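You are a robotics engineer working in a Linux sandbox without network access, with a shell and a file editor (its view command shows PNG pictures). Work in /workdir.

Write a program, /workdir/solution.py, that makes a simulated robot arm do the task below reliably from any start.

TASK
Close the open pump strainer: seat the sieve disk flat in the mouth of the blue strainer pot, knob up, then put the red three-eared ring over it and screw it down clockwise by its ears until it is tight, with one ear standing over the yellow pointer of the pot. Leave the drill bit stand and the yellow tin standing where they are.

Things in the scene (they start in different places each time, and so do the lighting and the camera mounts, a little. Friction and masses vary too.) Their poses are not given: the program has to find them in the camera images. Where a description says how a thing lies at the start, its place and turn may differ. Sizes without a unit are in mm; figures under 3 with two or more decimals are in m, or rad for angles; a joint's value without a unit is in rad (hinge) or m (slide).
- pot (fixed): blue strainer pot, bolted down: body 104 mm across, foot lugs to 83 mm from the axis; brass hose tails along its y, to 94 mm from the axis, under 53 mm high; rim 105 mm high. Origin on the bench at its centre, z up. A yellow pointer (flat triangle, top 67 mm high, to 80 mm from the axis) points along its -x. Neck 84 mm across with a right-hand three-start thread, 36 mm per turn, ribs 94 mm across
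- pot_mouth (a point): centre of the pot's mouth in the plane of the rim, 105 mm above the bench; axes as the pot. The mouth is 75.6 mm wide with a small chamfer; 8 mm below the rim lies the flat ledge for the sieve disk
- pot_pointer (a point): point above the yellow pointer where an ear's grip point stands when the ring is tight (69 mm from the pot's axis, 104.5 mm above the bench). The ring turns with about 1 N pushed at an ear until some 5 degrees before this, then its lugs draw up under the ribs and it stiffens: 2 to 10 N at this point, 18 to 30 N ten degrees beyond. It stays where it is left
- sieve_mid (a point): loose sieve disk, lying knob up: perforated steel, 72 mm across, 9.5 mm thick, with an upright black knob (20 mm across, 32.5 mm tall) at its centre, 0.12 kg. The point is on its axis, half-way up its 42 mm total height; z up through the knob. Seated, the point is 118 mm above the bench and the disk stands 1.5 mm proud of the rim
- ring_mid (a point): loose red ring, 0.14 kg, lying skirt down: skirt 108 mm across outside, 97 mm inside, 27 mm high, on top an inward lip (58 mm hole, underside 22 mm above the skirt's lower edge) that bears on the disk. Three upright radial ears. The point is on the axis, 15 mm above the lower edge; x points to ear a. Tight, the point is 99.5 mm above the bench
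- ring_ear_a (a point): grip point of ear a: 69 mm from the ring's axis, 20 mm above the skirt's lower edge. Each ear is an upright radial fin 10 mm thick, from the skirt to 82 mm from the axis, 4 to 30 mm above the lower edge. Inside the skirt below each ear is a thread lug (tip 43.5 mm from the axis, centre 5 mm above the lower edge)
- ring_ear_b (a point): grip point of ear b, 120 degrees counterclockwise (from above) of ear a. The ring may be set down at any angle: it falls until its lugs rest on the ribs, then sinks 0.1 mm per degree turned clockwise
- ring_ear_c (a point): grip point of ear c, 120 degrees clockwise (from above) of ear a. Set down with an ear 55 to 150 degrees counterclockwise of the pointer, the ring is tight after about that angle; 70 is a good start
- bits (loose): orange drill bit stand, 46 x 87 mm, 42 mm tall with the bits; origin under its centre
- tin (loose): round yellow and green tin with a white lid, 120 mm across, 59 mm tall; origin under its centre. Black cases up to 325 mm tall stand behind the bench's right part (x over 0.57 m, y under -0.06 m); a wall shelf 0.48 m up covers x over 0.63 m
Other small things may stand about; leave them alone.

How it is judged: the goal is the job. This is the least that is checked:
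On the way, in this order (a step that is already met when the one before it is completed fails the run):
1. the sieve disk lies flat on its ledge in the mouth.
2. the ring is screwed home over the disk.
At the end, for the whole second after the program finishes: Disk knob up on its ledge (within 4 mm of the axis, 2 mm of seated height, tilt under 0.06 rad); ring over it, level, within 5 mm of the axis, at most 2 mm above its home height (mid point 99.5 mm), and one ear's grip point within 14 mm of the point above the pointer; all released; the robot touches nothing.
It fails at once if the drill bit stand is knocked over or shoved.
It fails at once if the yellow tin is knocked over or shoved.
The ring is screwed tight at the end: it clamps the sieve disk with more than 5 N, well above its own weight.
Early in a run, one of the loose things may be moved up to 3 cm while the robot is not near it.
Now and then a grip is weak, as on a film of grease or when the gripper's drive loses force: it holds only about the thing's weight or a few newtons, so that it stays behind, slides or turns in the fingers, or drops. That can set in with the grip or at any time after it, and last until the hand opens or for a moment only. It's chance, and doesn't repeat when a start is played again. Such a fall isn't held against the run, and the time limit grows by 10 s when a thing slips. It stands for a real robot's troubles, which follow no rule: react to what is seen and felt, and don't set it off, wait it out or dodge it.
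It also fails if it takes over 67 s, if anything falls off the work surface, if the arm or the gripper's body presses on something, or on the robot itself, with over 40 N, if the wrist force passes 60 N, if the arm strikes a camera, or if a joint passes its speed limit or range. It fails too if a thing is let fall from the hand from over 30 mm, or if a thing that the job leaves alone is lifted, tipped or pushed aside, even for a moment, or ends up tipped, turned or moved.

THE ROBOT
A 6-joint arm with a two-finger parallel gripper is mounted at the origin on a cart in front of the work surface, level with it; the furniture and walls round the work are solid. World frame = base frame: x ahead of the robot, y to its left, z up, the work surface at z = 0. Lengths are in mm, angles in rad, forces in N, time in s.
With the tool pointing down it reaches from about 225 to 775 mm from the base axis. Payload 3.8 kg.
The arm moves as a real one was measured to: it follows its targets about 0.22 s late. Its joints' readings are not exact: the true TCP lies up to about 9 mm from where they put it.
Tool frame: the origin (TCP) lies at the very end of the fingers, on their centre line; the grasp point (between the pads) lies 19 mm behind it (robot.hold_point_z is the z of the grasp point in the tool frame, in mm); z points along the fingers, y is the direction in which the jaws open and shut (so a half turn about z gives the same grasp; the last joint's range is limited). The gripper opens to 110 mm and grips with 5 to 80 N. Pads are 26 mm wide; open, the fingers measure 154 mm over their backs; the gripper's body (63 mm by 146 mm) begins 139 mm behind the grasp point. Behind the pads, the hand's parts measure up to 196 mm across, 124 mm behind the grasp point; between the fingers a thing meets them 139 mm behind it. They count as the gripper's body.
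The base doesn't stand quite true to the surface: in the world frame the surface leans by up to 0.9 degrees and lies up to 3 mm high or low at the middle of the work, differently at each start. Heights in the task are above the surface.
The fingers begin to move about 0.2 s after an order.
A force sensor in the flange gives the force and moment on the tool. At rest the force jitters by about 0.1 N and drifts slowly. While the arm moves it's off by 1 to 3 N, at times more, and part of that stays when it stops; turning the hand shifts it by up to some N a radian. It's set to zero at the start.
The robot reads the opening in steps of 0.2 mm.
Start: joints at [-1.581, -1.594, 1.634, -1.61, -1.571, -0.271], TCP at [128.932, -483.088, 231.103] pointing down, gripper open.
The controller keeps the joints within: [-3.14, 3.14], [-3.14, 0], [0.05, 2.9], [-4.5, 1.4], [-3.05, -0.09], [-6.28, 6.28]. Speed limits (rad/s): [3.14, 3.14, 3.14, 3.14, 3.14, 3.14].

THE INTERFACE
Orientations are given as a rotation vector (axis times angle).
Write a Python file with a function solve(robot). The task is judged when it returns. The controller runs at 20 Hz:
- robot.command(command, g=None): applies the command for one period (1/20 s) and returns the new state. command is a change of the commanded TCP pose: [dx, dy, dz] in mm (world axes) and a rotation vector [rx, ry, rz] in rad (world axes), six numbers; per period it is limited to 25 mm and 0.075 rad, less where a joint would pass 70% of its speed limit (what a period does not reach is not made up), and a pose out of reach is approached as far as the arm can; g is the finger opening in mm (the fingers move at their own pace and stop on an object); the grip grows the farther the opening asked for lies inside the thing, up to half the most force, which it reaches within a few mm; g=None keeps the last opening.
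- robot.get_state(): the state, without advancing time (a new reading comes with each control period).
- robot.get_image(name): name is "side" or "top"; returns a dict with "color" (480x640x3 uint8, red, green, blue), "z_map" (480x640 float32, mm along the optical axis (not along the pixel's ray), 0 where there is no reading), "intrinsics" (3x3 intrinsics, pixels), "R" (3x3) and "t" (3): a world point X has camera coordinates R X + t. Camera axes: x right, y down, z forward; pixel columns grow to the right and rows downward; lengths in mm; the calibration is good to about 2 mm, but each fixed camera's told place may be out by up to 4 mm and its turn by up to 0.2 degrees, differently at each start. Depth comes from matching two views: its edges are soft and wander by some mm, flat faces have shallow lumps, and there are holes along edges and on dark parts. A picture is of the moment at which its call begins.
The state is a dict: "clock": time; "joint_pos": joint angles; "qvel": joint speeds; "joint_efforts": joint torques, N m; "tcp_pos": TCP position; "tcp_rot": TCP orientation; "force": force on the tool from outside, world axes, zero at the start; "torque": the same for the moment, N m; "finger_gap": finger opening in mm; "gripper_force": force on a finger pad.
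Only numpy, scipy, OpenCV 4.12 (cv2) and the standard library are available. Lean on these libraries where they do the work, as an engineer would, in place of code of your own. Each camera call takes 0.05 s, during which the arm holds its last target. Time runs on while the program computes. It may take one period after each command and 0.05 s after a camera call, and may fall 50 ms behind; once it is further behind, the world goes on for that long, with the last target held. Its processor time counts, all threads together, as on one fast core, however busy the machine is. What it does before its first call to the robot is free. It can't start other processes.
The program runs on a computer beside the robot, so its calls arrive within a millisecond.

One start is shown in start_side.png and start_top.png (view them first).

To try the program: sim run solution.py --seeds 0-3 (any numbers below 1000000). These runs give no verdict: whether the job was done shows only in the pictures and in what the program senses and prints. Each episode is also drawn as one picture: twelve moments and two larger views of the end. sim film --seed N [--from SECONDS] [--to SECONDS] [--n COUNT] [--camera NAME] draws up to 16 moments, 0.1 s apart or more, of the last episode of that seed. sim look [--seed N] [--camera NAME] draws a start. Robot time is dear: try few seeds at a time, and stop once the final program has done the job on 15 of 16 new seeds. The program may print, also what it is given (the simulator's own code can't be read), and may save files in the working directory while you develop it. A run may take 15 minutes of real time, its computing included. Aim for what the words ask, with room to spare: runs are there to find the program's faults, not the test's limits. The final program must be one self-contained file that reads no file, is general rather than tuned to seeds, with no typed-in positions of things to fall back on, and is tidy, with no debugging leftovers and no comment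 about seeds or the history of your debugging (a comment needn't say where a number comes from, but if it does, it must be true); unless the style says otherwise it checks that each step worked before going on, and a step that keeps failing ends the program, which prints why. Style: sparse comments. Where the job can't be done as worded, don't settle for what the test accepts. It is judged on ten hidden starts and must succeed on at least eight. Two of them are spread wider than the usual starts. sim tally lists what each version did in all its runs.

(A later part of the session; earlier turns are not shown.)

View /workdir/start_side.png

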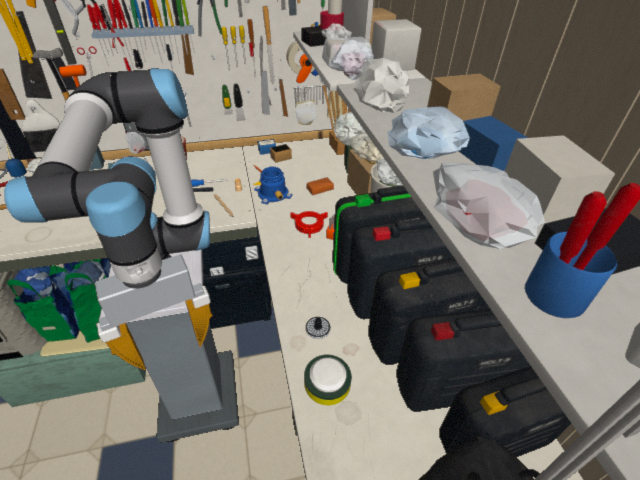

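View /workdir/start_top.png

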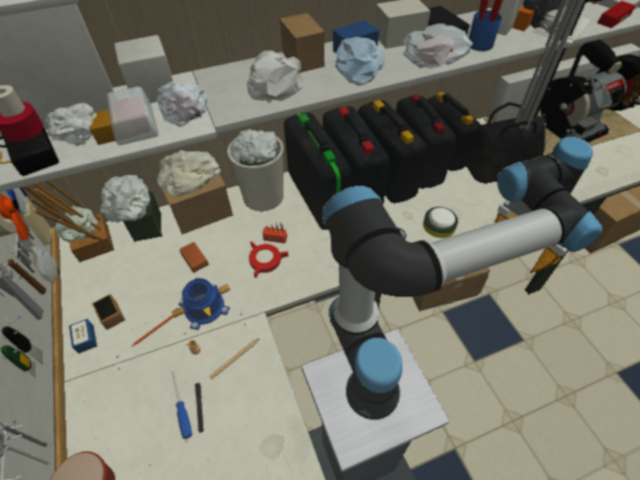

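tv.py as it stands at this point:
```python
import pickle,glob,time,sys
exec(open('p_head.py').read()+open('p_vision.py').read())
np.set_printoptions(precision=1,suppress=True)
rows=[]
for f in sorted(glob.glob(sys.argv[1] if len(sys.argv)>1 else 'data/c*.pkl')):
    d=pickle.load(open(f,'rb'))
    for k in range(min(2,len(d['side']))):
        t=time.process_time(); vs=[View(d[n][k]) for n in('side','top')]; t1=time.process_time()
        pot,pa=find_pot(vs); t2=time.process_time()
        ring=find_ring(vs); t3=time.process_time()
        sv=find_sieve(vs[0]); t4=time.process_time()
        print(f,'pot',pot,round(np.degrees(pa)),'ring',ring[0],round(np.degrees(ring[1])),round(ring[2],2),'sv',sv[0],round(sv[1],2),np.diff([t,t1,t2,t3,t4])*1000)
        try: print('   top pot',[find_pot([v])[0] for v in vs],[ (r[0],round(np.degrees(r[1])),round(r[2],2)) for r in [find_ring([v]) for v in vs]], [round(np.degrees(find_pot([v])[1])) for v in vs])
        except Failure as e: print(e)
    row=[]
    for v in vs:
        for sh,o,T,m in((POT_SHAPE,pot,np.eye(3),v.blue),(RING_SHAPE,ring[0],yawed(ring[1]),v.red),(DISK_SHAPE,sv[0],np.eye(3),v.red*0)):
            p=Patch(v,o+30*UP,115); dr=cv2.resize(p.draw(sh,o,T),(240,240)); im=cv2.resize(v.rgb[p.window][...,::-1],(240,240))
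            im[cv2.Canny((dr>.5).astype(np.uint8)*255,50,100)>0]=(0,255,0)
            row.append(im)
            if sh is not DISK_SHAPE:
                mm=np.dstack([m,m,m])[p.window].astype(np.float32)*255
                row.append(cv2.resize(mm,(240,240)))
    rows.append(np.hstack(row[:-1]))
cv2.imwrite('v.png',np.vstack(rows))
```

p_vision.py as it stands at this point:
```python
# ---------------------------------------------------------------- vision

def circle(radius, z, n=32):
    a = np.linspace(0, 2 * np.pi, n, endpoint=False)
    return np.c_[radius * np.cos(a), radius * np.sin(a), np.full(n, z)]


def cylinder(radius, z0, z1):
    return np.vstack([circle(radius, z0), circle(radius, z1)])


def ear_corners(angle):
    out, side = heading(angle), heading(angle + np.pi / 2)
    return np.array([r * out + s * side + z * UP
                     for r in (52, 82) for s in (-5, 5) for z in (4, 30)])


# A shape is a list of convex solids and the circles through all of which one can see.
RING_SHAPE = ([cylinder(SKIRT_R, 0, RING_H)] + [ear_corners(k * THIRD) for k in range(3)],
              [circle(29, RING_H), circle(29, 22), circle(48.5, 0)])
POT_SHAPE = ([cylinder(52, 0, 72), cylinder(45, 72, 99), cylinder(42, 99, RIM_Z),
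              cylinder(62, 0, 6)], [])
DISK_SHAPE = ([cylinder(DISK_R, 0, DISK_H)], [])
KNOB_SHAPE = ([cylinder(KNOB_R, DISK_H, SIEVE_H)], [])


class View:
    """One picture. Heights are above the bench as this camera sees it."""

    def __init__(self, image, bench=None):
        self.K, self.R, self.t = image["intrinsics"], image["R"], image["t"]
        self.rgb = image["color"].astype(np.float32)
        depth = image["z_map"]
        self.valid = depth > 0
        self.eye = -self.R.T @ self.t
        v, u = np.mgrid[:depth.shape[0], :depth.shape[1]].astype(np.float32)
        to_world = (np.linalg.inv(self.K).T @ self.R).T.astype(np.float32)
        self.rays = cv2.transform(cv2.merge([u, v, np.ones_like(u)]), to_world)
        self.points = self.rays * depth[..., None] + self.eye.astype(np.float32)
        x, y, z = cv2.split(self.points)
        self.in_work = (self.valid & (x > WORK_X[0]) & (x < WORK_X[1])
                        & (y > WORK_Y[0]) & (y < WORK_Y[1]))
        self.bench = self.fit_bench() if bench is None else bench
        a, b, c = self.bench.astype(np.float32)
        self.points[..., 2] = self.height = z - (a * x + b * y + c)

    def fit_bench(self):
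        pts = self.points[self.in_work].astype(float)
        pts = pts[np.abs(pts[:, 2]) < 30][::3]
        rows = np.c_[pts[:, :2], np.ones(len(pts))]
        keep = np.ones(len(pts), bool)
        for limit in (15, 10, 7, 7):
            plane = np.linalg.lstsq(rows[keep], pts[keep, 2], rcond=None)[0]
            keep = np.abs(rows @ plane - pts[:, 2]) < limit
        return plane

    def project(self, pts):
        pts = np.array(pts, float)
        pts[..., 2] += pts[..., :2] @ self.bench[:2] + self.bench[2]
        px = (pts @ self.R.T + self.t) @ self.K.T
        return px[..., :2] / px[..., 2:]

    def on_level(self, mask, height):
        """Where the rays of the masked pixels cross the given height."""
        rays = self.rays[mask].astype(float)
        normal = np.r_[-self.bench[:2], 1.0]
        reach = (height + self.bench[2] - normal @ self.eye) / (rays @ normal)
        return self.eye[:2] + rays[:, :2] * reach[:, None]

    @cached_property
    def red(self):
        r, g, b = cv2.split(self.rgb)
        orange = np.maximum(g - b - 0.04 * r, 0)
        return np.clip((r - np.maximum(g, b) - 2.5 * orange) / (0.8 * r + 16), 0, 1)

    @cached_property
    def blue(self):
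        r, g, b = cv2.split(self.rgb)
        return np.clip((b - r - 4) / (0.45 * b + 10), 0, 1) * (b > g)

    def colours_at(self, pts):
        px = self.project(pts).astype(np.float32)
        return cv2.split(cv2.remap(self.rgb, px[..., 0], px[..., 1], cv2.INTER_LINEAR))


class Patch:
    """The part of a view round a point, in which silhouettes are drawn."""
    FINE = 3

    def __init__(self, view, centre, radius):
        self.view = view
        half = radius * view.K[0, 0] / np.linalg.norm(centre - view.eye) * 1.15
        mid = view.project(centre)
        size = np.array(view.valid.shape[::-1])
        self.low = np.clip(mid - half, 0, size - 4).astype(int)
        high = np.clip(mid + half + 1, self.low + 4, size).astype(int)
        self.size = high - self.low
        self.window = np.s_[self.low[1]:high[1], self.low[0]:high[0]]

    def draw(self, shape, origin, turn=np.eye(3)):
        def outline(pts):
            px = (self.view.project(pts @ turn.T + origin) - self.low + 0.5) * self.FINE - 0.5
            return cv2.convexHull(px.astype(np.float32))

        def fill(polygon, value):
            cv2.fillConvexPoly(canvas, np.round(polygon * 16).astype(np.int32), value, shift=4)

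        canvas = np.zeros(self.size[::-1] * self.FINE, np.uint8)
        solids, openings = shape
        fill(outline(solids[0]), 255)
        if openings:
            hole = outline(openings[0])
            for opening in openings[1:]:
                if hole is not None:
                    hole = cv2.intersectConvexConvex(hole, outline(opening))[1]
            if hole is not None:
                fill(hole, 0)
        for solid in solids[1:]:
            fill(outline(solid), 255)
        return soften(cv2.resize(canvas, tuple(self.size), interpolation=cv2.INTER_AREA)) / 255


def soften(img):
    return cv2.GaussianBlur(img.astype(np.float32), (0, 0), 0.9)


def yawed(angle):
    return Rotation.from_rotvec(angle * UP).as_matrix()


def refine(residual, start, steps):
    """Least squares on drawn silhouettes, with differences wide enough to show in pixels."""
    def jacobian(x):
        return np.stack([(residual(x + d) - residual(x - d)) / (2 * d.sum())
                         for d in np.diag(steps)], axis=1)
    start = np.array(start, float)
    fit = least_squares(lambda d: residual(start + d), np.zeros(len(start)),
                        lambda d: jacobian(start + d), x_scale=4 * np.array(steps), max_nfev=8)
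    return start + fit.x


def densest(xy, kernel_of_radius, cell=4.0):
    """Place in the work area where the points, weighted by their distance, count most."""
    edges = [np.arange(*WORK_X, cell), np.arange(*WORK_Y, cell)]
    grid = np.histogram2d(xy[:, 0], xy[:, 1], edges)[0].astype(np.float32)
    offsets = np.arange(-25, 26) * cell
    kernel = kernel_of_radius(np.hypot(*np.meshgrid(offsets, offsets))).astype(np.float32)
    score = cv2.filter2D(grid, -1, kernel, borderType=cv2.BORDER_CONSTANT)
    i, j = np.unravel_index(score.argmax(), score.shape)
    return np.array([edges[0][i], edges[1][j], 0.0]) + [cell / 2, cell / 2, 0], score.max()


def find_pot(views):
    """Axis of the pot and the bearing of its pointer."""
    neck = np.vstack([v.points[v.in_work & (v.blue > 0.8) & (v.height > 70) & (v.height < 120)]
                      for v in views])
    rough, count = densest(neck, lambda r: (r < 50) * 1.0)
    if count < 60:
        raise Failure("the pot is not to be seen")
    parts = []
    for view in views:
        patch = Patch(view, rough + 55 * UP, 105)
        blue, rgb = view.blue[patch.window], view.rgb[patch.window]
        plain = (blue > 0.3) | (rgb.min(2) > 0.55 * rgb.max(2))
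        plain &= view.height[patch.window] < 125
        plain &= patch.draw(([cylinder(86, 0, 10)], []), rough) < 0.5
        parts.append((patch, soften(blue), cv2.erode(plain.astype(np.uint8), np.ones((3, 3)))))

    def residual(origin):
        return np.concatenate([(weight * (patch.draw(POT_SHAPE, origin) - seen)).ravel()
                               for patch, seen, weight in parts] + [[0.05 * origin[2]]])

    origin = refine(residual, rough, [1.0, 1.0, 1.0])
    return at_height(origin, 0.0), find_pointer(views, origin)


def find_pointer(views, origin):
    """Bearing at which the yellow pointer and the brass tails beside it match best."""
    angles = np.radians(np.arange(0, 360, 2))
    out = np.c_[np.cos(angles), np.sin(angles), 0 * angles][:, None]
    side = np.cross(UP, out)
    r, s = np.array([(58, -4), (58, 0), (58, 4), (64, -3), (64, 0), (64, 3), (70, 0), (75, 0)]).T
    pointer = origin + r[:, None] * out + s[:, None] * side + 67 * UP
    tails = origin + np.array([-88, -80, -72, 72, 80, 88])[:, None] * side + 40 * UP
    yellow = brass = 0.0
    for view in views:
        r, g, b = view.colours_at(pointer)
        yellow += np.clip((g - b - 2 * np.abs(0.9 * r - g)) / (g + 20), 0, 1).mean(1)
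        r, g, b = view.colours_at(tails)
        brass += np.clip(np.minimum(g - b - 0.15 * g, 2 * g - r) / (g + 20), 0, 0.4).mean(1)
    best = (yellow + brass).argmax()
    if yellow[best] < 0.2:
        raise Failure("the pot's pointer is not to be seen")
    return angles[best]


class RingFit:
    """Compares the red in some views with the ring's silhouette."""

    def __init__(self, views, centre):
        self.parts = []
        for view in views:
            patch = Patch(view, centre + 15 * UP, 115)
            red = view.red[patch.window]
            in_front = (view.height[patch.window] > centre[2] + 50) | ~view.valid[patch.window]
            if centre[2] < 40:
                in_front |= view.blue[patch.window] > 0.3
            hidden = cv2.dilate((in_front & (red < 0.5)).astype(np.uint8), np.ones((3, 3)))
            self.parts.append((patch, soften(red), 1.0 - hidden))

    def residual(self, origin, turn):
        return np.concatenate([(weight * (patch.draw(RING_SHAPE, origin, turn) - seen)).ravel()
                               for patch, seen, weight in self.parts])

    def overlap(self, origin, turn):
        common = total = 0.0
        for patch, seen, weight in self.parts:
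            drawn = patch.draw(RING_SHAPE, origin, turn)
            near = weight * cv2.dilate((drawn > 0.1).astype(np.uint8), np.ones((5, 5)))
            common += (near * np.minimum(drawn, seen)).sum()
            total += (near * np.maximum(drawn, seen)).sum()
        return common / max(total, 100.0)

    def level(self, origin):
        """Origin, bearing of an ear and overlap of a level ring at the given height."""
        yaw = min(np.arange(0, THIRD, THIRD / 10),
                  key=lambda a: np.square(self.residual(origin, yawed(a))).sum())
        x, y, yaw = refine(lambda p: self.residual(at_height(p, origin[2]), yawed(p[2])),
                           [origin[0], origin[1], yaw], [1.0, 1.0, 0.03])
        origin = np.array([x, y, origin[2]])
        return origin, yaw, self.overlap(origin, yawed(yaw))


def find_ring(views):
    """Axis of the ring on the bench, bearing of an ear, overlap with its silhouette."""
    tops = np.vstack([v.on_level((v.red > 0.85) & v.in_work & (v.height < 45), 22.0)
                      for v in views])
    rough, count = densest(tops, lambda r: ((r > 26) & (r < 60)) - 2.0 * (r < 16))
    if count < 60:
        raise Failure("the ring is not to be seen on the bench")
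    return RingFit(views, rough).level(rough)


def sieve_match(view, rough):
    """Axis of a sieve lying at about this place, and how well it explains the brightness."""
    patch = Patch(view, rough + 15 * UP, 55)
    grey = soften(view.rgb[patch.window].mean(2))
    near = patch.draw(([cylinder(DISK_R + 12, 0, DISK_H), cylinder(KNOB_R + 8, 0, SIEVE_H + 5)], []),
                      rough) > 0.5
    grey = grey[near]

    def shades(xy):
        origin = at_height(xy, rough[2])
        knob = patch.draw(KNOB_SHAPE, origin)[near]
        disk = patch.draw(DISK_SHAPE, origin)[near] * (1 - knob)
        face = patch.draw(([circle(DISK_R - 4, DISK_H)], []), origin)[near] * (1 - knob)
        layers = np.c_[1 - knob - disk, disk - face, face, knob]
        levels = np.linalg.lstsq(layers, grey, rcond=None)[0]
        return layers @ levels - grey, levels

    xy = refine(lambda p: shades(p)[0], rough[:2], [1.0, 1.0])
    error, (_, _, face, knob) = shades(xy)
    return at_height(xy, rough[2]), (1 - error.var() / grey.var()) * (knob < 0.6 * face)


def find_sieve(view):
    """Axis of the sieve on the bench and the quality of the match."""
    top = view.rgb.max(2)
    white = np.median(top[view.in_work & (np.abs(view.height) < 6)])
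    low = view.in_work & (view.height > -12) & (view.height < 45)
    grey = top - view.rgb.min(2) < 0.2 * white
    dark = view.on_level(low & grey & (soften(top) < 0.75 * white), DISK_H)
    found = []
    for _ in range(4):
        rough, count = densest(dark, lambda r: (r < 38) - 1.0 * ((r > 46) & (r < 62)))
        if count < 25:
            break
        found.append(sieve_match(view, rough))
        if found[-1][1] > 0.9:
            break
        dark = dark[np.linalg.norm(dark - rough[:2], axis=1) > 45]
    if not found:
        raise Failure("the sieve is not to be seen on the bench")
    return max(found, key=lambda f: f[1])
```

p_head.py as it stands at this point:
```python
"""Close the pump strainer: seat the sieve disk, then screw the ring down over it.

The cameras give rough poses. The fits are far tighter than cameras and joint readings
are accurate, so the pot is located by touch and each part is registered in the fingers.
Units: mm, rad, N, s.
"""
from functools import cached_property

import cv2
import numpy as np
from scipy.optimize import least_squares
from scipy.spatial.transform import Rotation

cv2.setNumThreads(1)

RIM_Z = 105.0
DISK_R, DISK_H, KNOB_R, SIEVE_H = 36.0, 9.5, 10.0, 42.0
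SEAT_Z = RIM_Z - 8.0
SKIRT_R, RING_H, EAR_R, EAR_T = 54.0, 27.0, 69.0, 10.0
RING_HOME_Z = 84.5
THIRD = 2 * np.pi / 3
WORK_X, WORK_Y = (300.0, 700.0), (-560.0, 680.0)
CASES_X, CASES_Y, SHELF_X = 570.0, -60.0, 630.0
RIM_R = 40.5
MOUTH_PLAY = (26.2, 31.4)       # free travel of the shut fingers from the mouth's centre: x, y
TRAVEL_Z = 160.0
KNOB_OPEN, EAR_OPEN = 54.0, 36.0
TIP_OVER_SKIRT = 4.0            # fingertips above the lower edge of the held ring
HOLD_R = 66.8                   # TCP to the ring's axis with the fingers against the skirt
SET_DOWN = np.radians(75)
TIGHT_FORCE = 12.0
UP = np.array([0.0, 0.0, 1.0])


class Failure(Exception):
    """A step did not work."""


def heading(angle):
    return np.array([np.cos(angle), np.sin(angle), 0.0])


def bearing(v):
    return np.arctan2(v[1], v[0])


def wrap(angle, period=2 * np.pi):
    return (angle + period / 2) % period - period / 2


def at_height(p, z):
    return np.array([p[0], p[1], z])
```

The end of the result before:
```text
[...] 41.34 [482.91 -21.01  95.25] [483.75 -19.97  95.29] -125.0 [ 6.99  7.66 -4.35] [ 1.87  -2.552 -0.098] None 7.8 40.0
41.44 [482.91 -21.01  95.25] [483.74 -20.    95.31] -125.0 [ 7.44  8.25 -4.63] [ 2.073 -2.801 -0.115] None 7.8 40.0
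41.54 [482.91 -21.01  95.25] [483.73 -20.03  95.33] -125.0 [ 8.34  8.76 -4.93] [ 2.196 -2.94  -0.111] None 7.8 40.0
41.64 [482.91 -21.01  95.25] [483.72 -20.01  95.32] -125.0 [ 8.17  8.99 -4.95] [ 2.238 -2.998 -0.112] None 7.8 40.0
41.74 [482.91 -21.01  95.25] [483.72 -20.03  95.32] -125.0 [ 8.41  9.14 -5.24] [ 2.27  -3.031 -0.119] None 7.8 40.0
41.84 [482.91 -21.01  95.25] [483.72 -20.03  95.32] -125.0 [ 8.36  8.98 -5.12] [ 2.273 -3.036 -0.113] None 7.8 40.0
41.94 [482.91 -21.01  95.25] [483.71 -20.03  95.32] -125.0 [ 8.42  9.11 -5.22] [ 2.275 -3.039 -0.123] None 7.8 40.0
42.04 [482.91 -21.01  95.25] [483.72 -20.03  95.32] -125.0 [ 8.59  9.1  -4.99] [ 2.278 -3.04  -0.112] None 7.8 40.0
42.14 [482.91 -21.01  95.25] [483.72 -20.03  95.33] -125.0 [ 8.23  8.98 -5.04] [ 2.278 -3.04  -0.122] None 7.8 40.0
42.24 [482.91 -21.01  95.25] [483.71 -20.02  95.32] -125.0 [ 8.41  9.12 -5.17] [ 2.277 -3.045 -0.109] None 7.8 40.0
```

```bash
cd /workdir; cat > t2.py <<'E'
import pickle,glob,sys
exec(open('p_head.py').read()+open('p_vision.py').read())
np.set_printoptions(precision=1,suppress=True)
from scipy.optimize import minimize
D=[]
for f in sorted(glob.glob('data/r*.pkl')):
    log,ims=pickle.load(open(f,'rb'))
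    vs=[View(i[2]) for i in ims[:2]]; fin=[View(i[2],v.bench) for i,v in zip(ims[-2:],vs)]
    pot,pa=find_pot(vs); o=pot+84.5*UP
    r=[RingFit([v],o).level(o) for v in fin]; rr=RingFit(fin,o).level(o)
    print(f,pot,np.degrees(pa).round(),[(x[0][:2]-pot[:2],round(x[2],2)) for x in r],'ear-pointer',np.degrees(wrap(rr[1]-find_pointer(vs[:1],at_height(r[0][0],0)),THIRD)).round(1))
    D.append((vs,pot,fin,r))
def shape(p): return ([cylinder(p[0],0,p[1]),cylinder(p[2],p[1],p[3]),cylinder(p[4],p[3],p[5]),cylinder(p[6],0,6)],[])
P=[]
for vs,pot,fin,r in D:
    v=vs[0]; o=at_height(r[0][0],0); pa=Patch(v,o+55*UP,105); b=v.blue[pa.window]; rgb=v.rgb[pa.window]
    w=cv2.erode((((b>.3)|(rgb.min(2)>.55*rgb.max(2)))&(v.height[pa.window]<125)).astype(np.uint8),np.ones((3,3)))
    P.append((pa,soften(b),w,o))
res=lambda p:np.concatenate([(w*(pa.draw(shape(p),o)-b)).ravel() for pa,b,w,o in P])
p=[52,72,45,99,42,105,62]
for i in range(3): p=refine(res,p,[1.]*7); print(p,np.square(res(p)).sum())
rows=[]
for (vs,pot,fin,r),(pa,b,w,o) in zip(D,P):
    col=[]
    for v in (vs[0],fin[0],fin[1]):
        q=Patch(v,o+55*UP,105); im=cv2.resize(v.rgb[q.window][...,::-1],(380,380),interpolation=cv2.INTER_CUBIC)
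        if v is vs[0]: im[cv2.Canny((cv2.resize(q.draw(shape(p),o),(380,380))>.5).astype(np.uint8)*255,50,100)>0]=(0,255,0)
        col.append(im)
    rows.append(np.vstack(col))
cv2.imwrite('v.png',np.hstack(rows).clip(0,255).astype(np.uint8))
E
OPENBLAS_NUM_THREADS=1 python3 t2.py
```

View /workdir/v.png

```text
data/r2642_9686.pkl [501.4 -49.6   0. ] 194.0 [(array([2.5, 4.3]), np.float64(0.86)), (array([ 2.4, -2.2]), np.float64(0.83))] ear-pointer -1.0
data/r2954_9962.pkl [543.2  13.7   0. ] 160.0 [(array([0.7, 4.6]), np.float64(0.75)), (array([4.5, 0.9]), np.float64(0.94))] ear-pointer -4.5
data/r2985_9712.pkl [524.3  28.    0. ] 160.0 [(array([4.1, 9.6]), np.float64(0.85)), (array([10.3, -3.6]), np.float64(0.9))] ear-pointer -2.5
data/r3089_9910.pkl [518.9  57.3   0. ] 228.0 [(array([ 8.9, -3.3]), np.float64(0.89)), (array([ 8.4, -3.1]), np.float64(0.9))] ear-pointer -0.9
data/r3099_9582.pkl [443.6 272.5   0. ] 176.0 [(array([ 3.8, 11.4]), np.float64(0.91)), (array([ -7.8, -23.3]), np.float64(0.92))] ear-pointer 1.1
[ 50.8  65.7  43.4  93.4  35.5 101.6  63.6] 157.96104
[ 50.8  65.7  43.4  93.5  35.5 101.6  63.6] 157.94504
[ 50.8  65.7  43.4  93.5  35.5 101.6  63.6] 157.94504
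```

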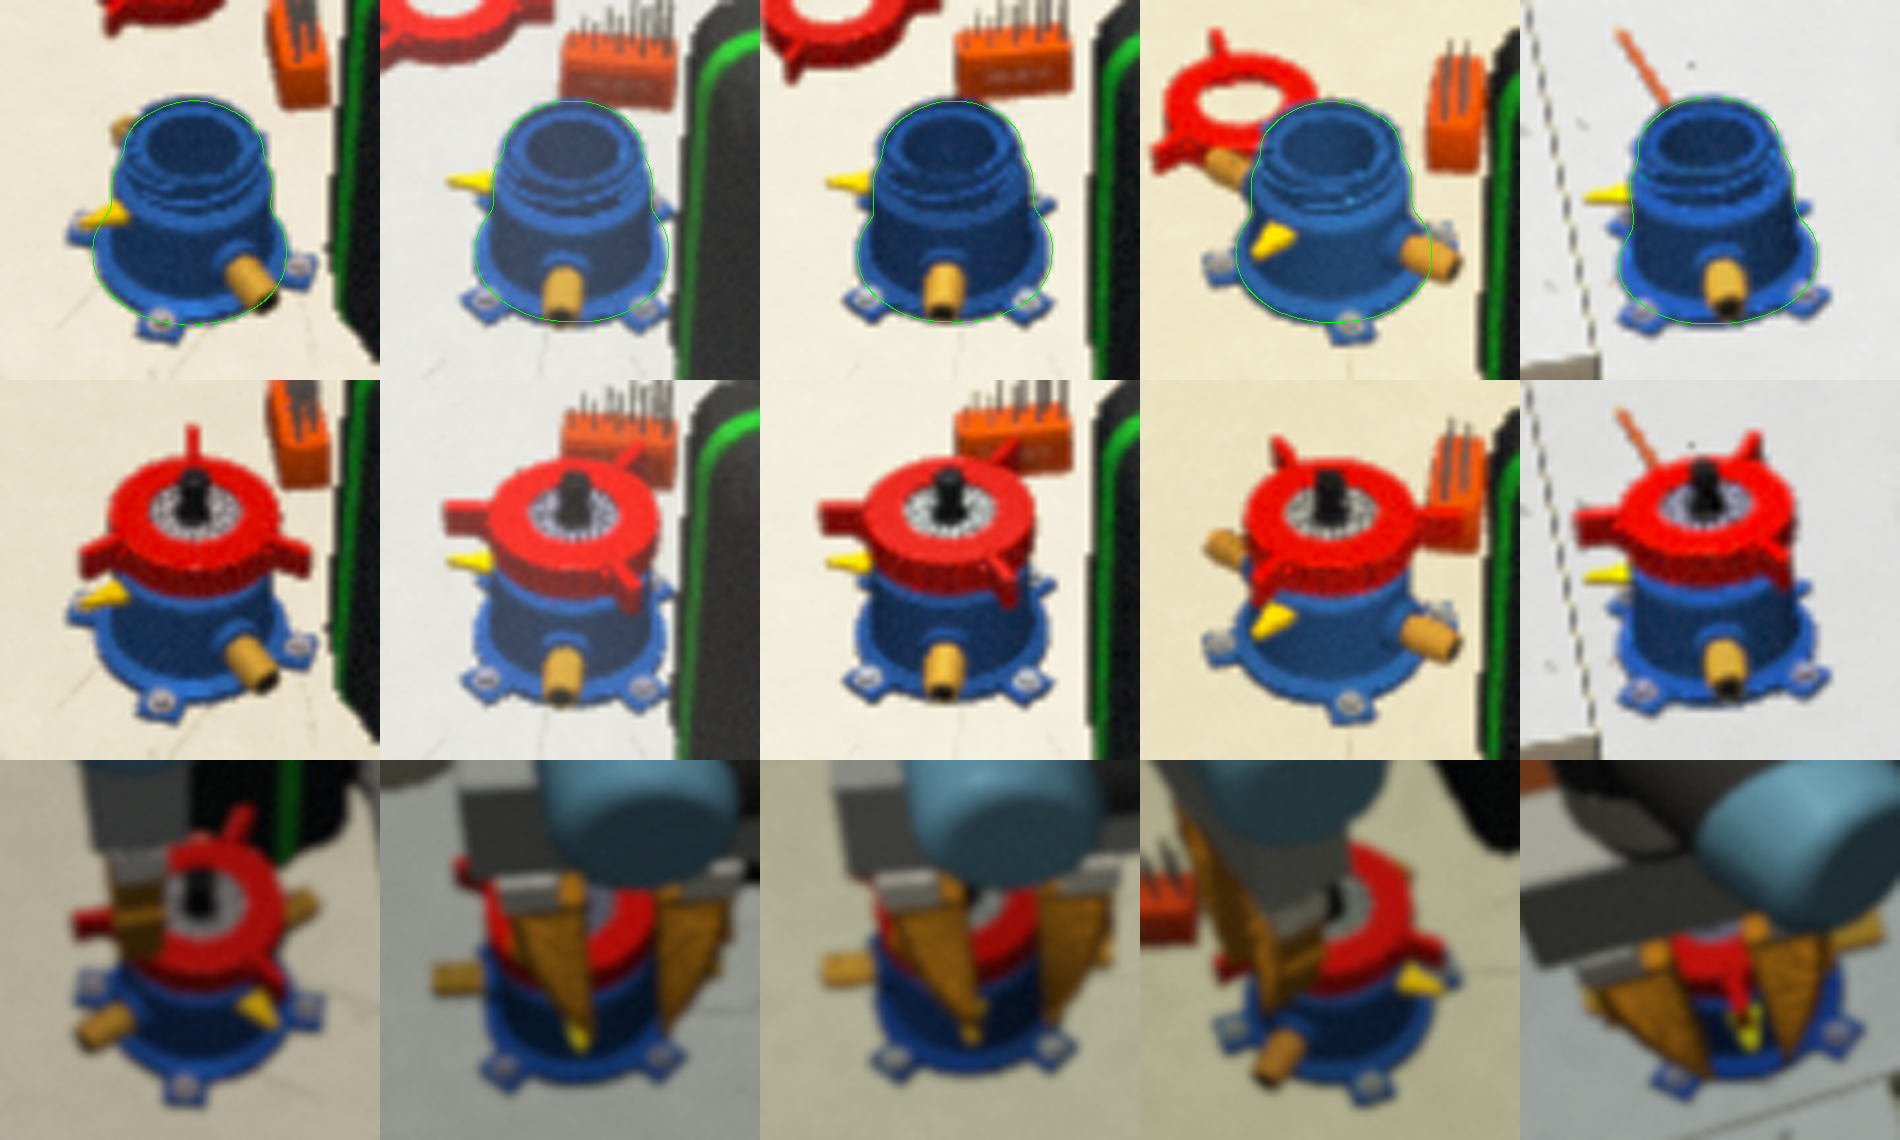

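```bash
cd /workdir; python3 - <<'E'
s=open('p_vision.py').read()
s=s.replace('''POT_SHAPE = ([cylinder(52, 0, 72), cylinder(45, 72, 99), cylinder(42, 99, RIM_Z),
              cylinder(62, 0, 6)], [])''','''POT_SHAPE = ([cylinder(51, 0, 66), cylinder(44, 66, 95), cylinder(38, 95, 103),
              cylinder(64, 0, 6)], [])''')
s=s.replace("        plain &= patch.draw(([cylinder(86, 0, 10)], []), rough) < 0.5\n","")
a=s.index("class RingFit"); b=s.index("def sieve_match")
s=s[:a]+'''class RingFit:
    """Compares the red in some views with the ring's silhouette."""

    def __init__(self, views, centre, radius=115):
        self.parts = []
        for view in views:
            patch = Patch(view, centre + 15 * UP, radius)
            red = view.red[patch.window]
            r, g, b = cv2.split(view.rgb[patch.window])
            in_front = (view.height[patch.window] > centre[2] + 65) | ~view.valid[patch.window]
            in_front |= g - b > 0.2 * r + 5
            if centre[2] < 60:
                in_front |= view.blue[patch.window] > 0.3
            hidden = cv2.dilate((in_front & (red < 0.5)).astype(np.uint8), np.ones((3, 3)))
            self.parts.append((patch, soften(red), 1.0 - hidden))

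    def residual(self, origin, turn):
        return np.concatenate([(weight * (patch.draw(RING_SHAPE, origin, turn) - seen)).ravel()
                               for patch, seen, weight in self.parts])

    def cost(self, origin, turn):
        return np.square(self.residual(origin, turn)).sum()

    def pose(self, origin, turn):
        common = total = 0.0
        for patch, seen, weight in self.parts:
            drawn = patch.draw(RING_SHAPE, origin, turn)
            near = weight * cv2.dilate((drawn > 0.1).astype(np.uint8), np.ones((5, 5)))
            common += (near * np.minimum(drawn, seen)).sum()
            total += (near * np.maximum(drawn, seen)).sum()
        return RingPose(origin, turn, common / max(total, 100.0))

    def best_spin(self, origin, lean):
        turns = [lean @ yawed(a) for a in np.arange(0, THIRD, THIRD / 10)]
        return min(turns, key=lambda turn: self.cost(origin, turn))

    def slide(self, origin, lean=np.eye(3)):
        """Best pose at the given height and lean."""
        turn = self.best_spin(origin, lean)
        x, y, spin = refine(lambda p: self.residual(at_height(p, origin[2]), turn @ yawed(p[2])),
                            [origin[0], origin[1], 0.0], [1.0, 1.0, 0.03])
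        return self.pose(np.array([x, y, origin[2]]), turn @ yawed(spin))

    def free(self, origin, turn):
        """Best pose of all near the given one."""
        def moved(p):
            new = Rotation.from_rotvec(p[3:]).as_matrix() @ turn
            return origin + p[:3] + 15 * (turn - new) @ UP, new
        return self.pose(*moved(refine(lambda p: np.r_[self.residual(*moved(p)), 0.1 * p[:3]],
                                       np.zeros(6), [1.0] * 3 + [0.03] * 3)))


class RingPose(NamedTuple):
    origin: np.ndarray          # centre of the skirt's lower edge
    turn: np.ndarray
    overlap: float

    @property
    def ear(self):
        return bearing(self.turn[:, 0])

    @property
    def tilt(self):
        return np.arccos(np.clip(self.turn[2, 2], -1, 1))


def red_points(views, top):
    return np.vstack([v.points[(v.red > 0.75) & v.in_work & (v.height < top)] for v in views])


def find_ring(views):
    """Pose of the ring wherever it lies; exactly level if it is flat on the bench."""
    points = red_points(views, 170)
    rough, count = densest(points, lambda r: ((r > 20) & (r < 62)) - 1.0 * (r < 14))
    if count < 60:
        raise Failure("the ring is not to be seen")
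    points = points[np.linalg.norm((points - rough)[:, :2], axis=1) < 70]
    middle = at_height(rough, np.median(points[:, 2]))
    fit = RingFit(views, middle - 20 * UP)
    if middle[2] < 34:
        upright = fit.slide(rough)
        free = fit.free(upright.origin, upright.turn)
        if free.tilt < 0.12 and upright.overlap > 0.6:
            inverted = fit.slide(at_height(upright.origin, 30.0), np.diag([1.0, -1.0, -1.0]))
            return max(upright, inverted, key=lambda pose: pose.overlap)
    normal = np.linalg.eigh(np.cov(points.T))[1][:, 0]
    leans = [np.eye(3), Rotation.align_vectors(normal * np.sign(normal[2]), UP)[0].as_matrix()]
    starts = [fit.slide(middle - 20 * lean @ UP, lean) for lean in leans]
    start = max(starts, key=lambda pose: pose.overlap)
    return fit.free(start.origin, start.turn)


def find_droop(views, tcp, ear):
    """Angle by which the ring hangs down from the fingers that hold its ear."""
    pivot = tcp + 12 * UP
    to_origin = -HOLD_R * heading(ear) - (12 + TIP_OVER_SKIRT) * UP
    fit = RingFit(views, pivot - 45 * heading(ear) - 40 * UP, 135)

    def hanging(p):
        swing = Rotation.from_rotvec(p[3] * heading(ear - np.pi / 2)).as_matrix()
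        return pivot + p[:3] + swing @ to_origin, swing @ yawed(ear)

    start = min(([0, 0, 0, a] for a in np.arange(-0.4, 2.1, 0.2)),
                key=lambda p: fit.cost(*hanging(np.array(p))))
    return refine(lambda p: np.r_[fit.residual(*hanging(p)), 0.15 * p[:3]],
                  start, [1.0, 1.0, 1.0, 0.03])[3]


'''+s[b:]
s=s.replace('''                      rough) > 0.5
    grey = grey[near]''','''                      rough) > 0.5
    tall = (view.height[patch.window] > 55).astype(np.uint8)
    near &= cv2.dilate(tall, np.ones((5, 5))) == 0
    if near.sum() < 200:
        return rough, 0.0
    grey = grey[near]''')
s=s.replace('''    found = []
''','''    found = [(None, 0.0)]
''').replace('''    if not found:
        raise Failure("the sieve is not to be seen on the bench")
''','')
open('p_vision.py','w').write(s)
h=open('p_head.py').read().replace("cached_property\n","cached_property\nfrom typing import NamedTuple\n").replace("66.8 ","64.8 ").replace("54.0, 36.0","46.0, 36.0")
open('p_head.py','w').write(h)
E
cat > t3.py <<'E'
import pickle,glob,sys,time
exec(open('p_head.py').read()+open('p_vision.py').read())
np.set_printoptions(precision=1,suppress=True)
for f in sorted(glob.glob(sys.argv[1])):
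    log,ims=pickle.load(open(f,'rb'))
    B={}; V=[]
    for n,ck,im in ims:
        v=View(im,B.get(n)); B[n]=v.bench; V.append(v)
    pot,pa=find_pot(V[:2]); print(f,pot,np.degrees(pa).round(),[find_pot([v])[0] for v in V[:2]])
    for i,(n,ck,im) in enumerate(ims):
        if n=='side':
            sv=find_sieve(V[i]); out=['%.1f'%ck,'sieve',sv[0],'%.2f'%sv[1]]
            if i+1<len(ims) and ims[i+1][0]=='top':
                t=time.process_time()
                try: r=find_ring(V[i:i+2]); out+=['ring',r.origin,'ear %.0f tilt %.1f ov %.2f'%(np.degrees(r.ear)%120,np.degrees(r.tilt),r.overlap),'%.2fs'%(time.process_time()-t)]
                except Failure as e: out+=[e]
                st=[l[2] for l in log if l[2]['clock']<=ck]
                if st and st[-1]['gripper_force']>20:
                    p=st[-1]['tcp_pos']; ear=bearing(p-pot); y=bearing(Rotation.from_rotvec(st[-1]['tcp_rot']).apply([1,0,0])); ear+=wrap(y-ear,np.pi)
                    t=time.process_time(); out+=['droop %.1f'%np.degrees(find_droop(V[i:i+2],p+[0,-3,3],ear)),'%.1f'%np.degrees(find_droop(V[i:i+1],p+[0,-3,3],ear)),'%.2fs'%(time.process_time()-t)]
            print('  ',*out)
E
OPENBLAS_NUM_THREADS=1 python3 t3.py 'data/r*.pkl'
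```

```text
Traceback (most recent call last):
  File "/workdir/t3.py", line 9, in <module>
    pot,pa=find_pot(V[:2]); print(f,pot,np.degrees(pa).round(),[find_pot([v])[0] for v in V[:2]])
                                                                ~~~~~~~~^^^^^
  File "<string>", line 228, in find_pot
  File "<string>", line 247, in find_pointer
Failure: the pot's pointer is not to be seen
```

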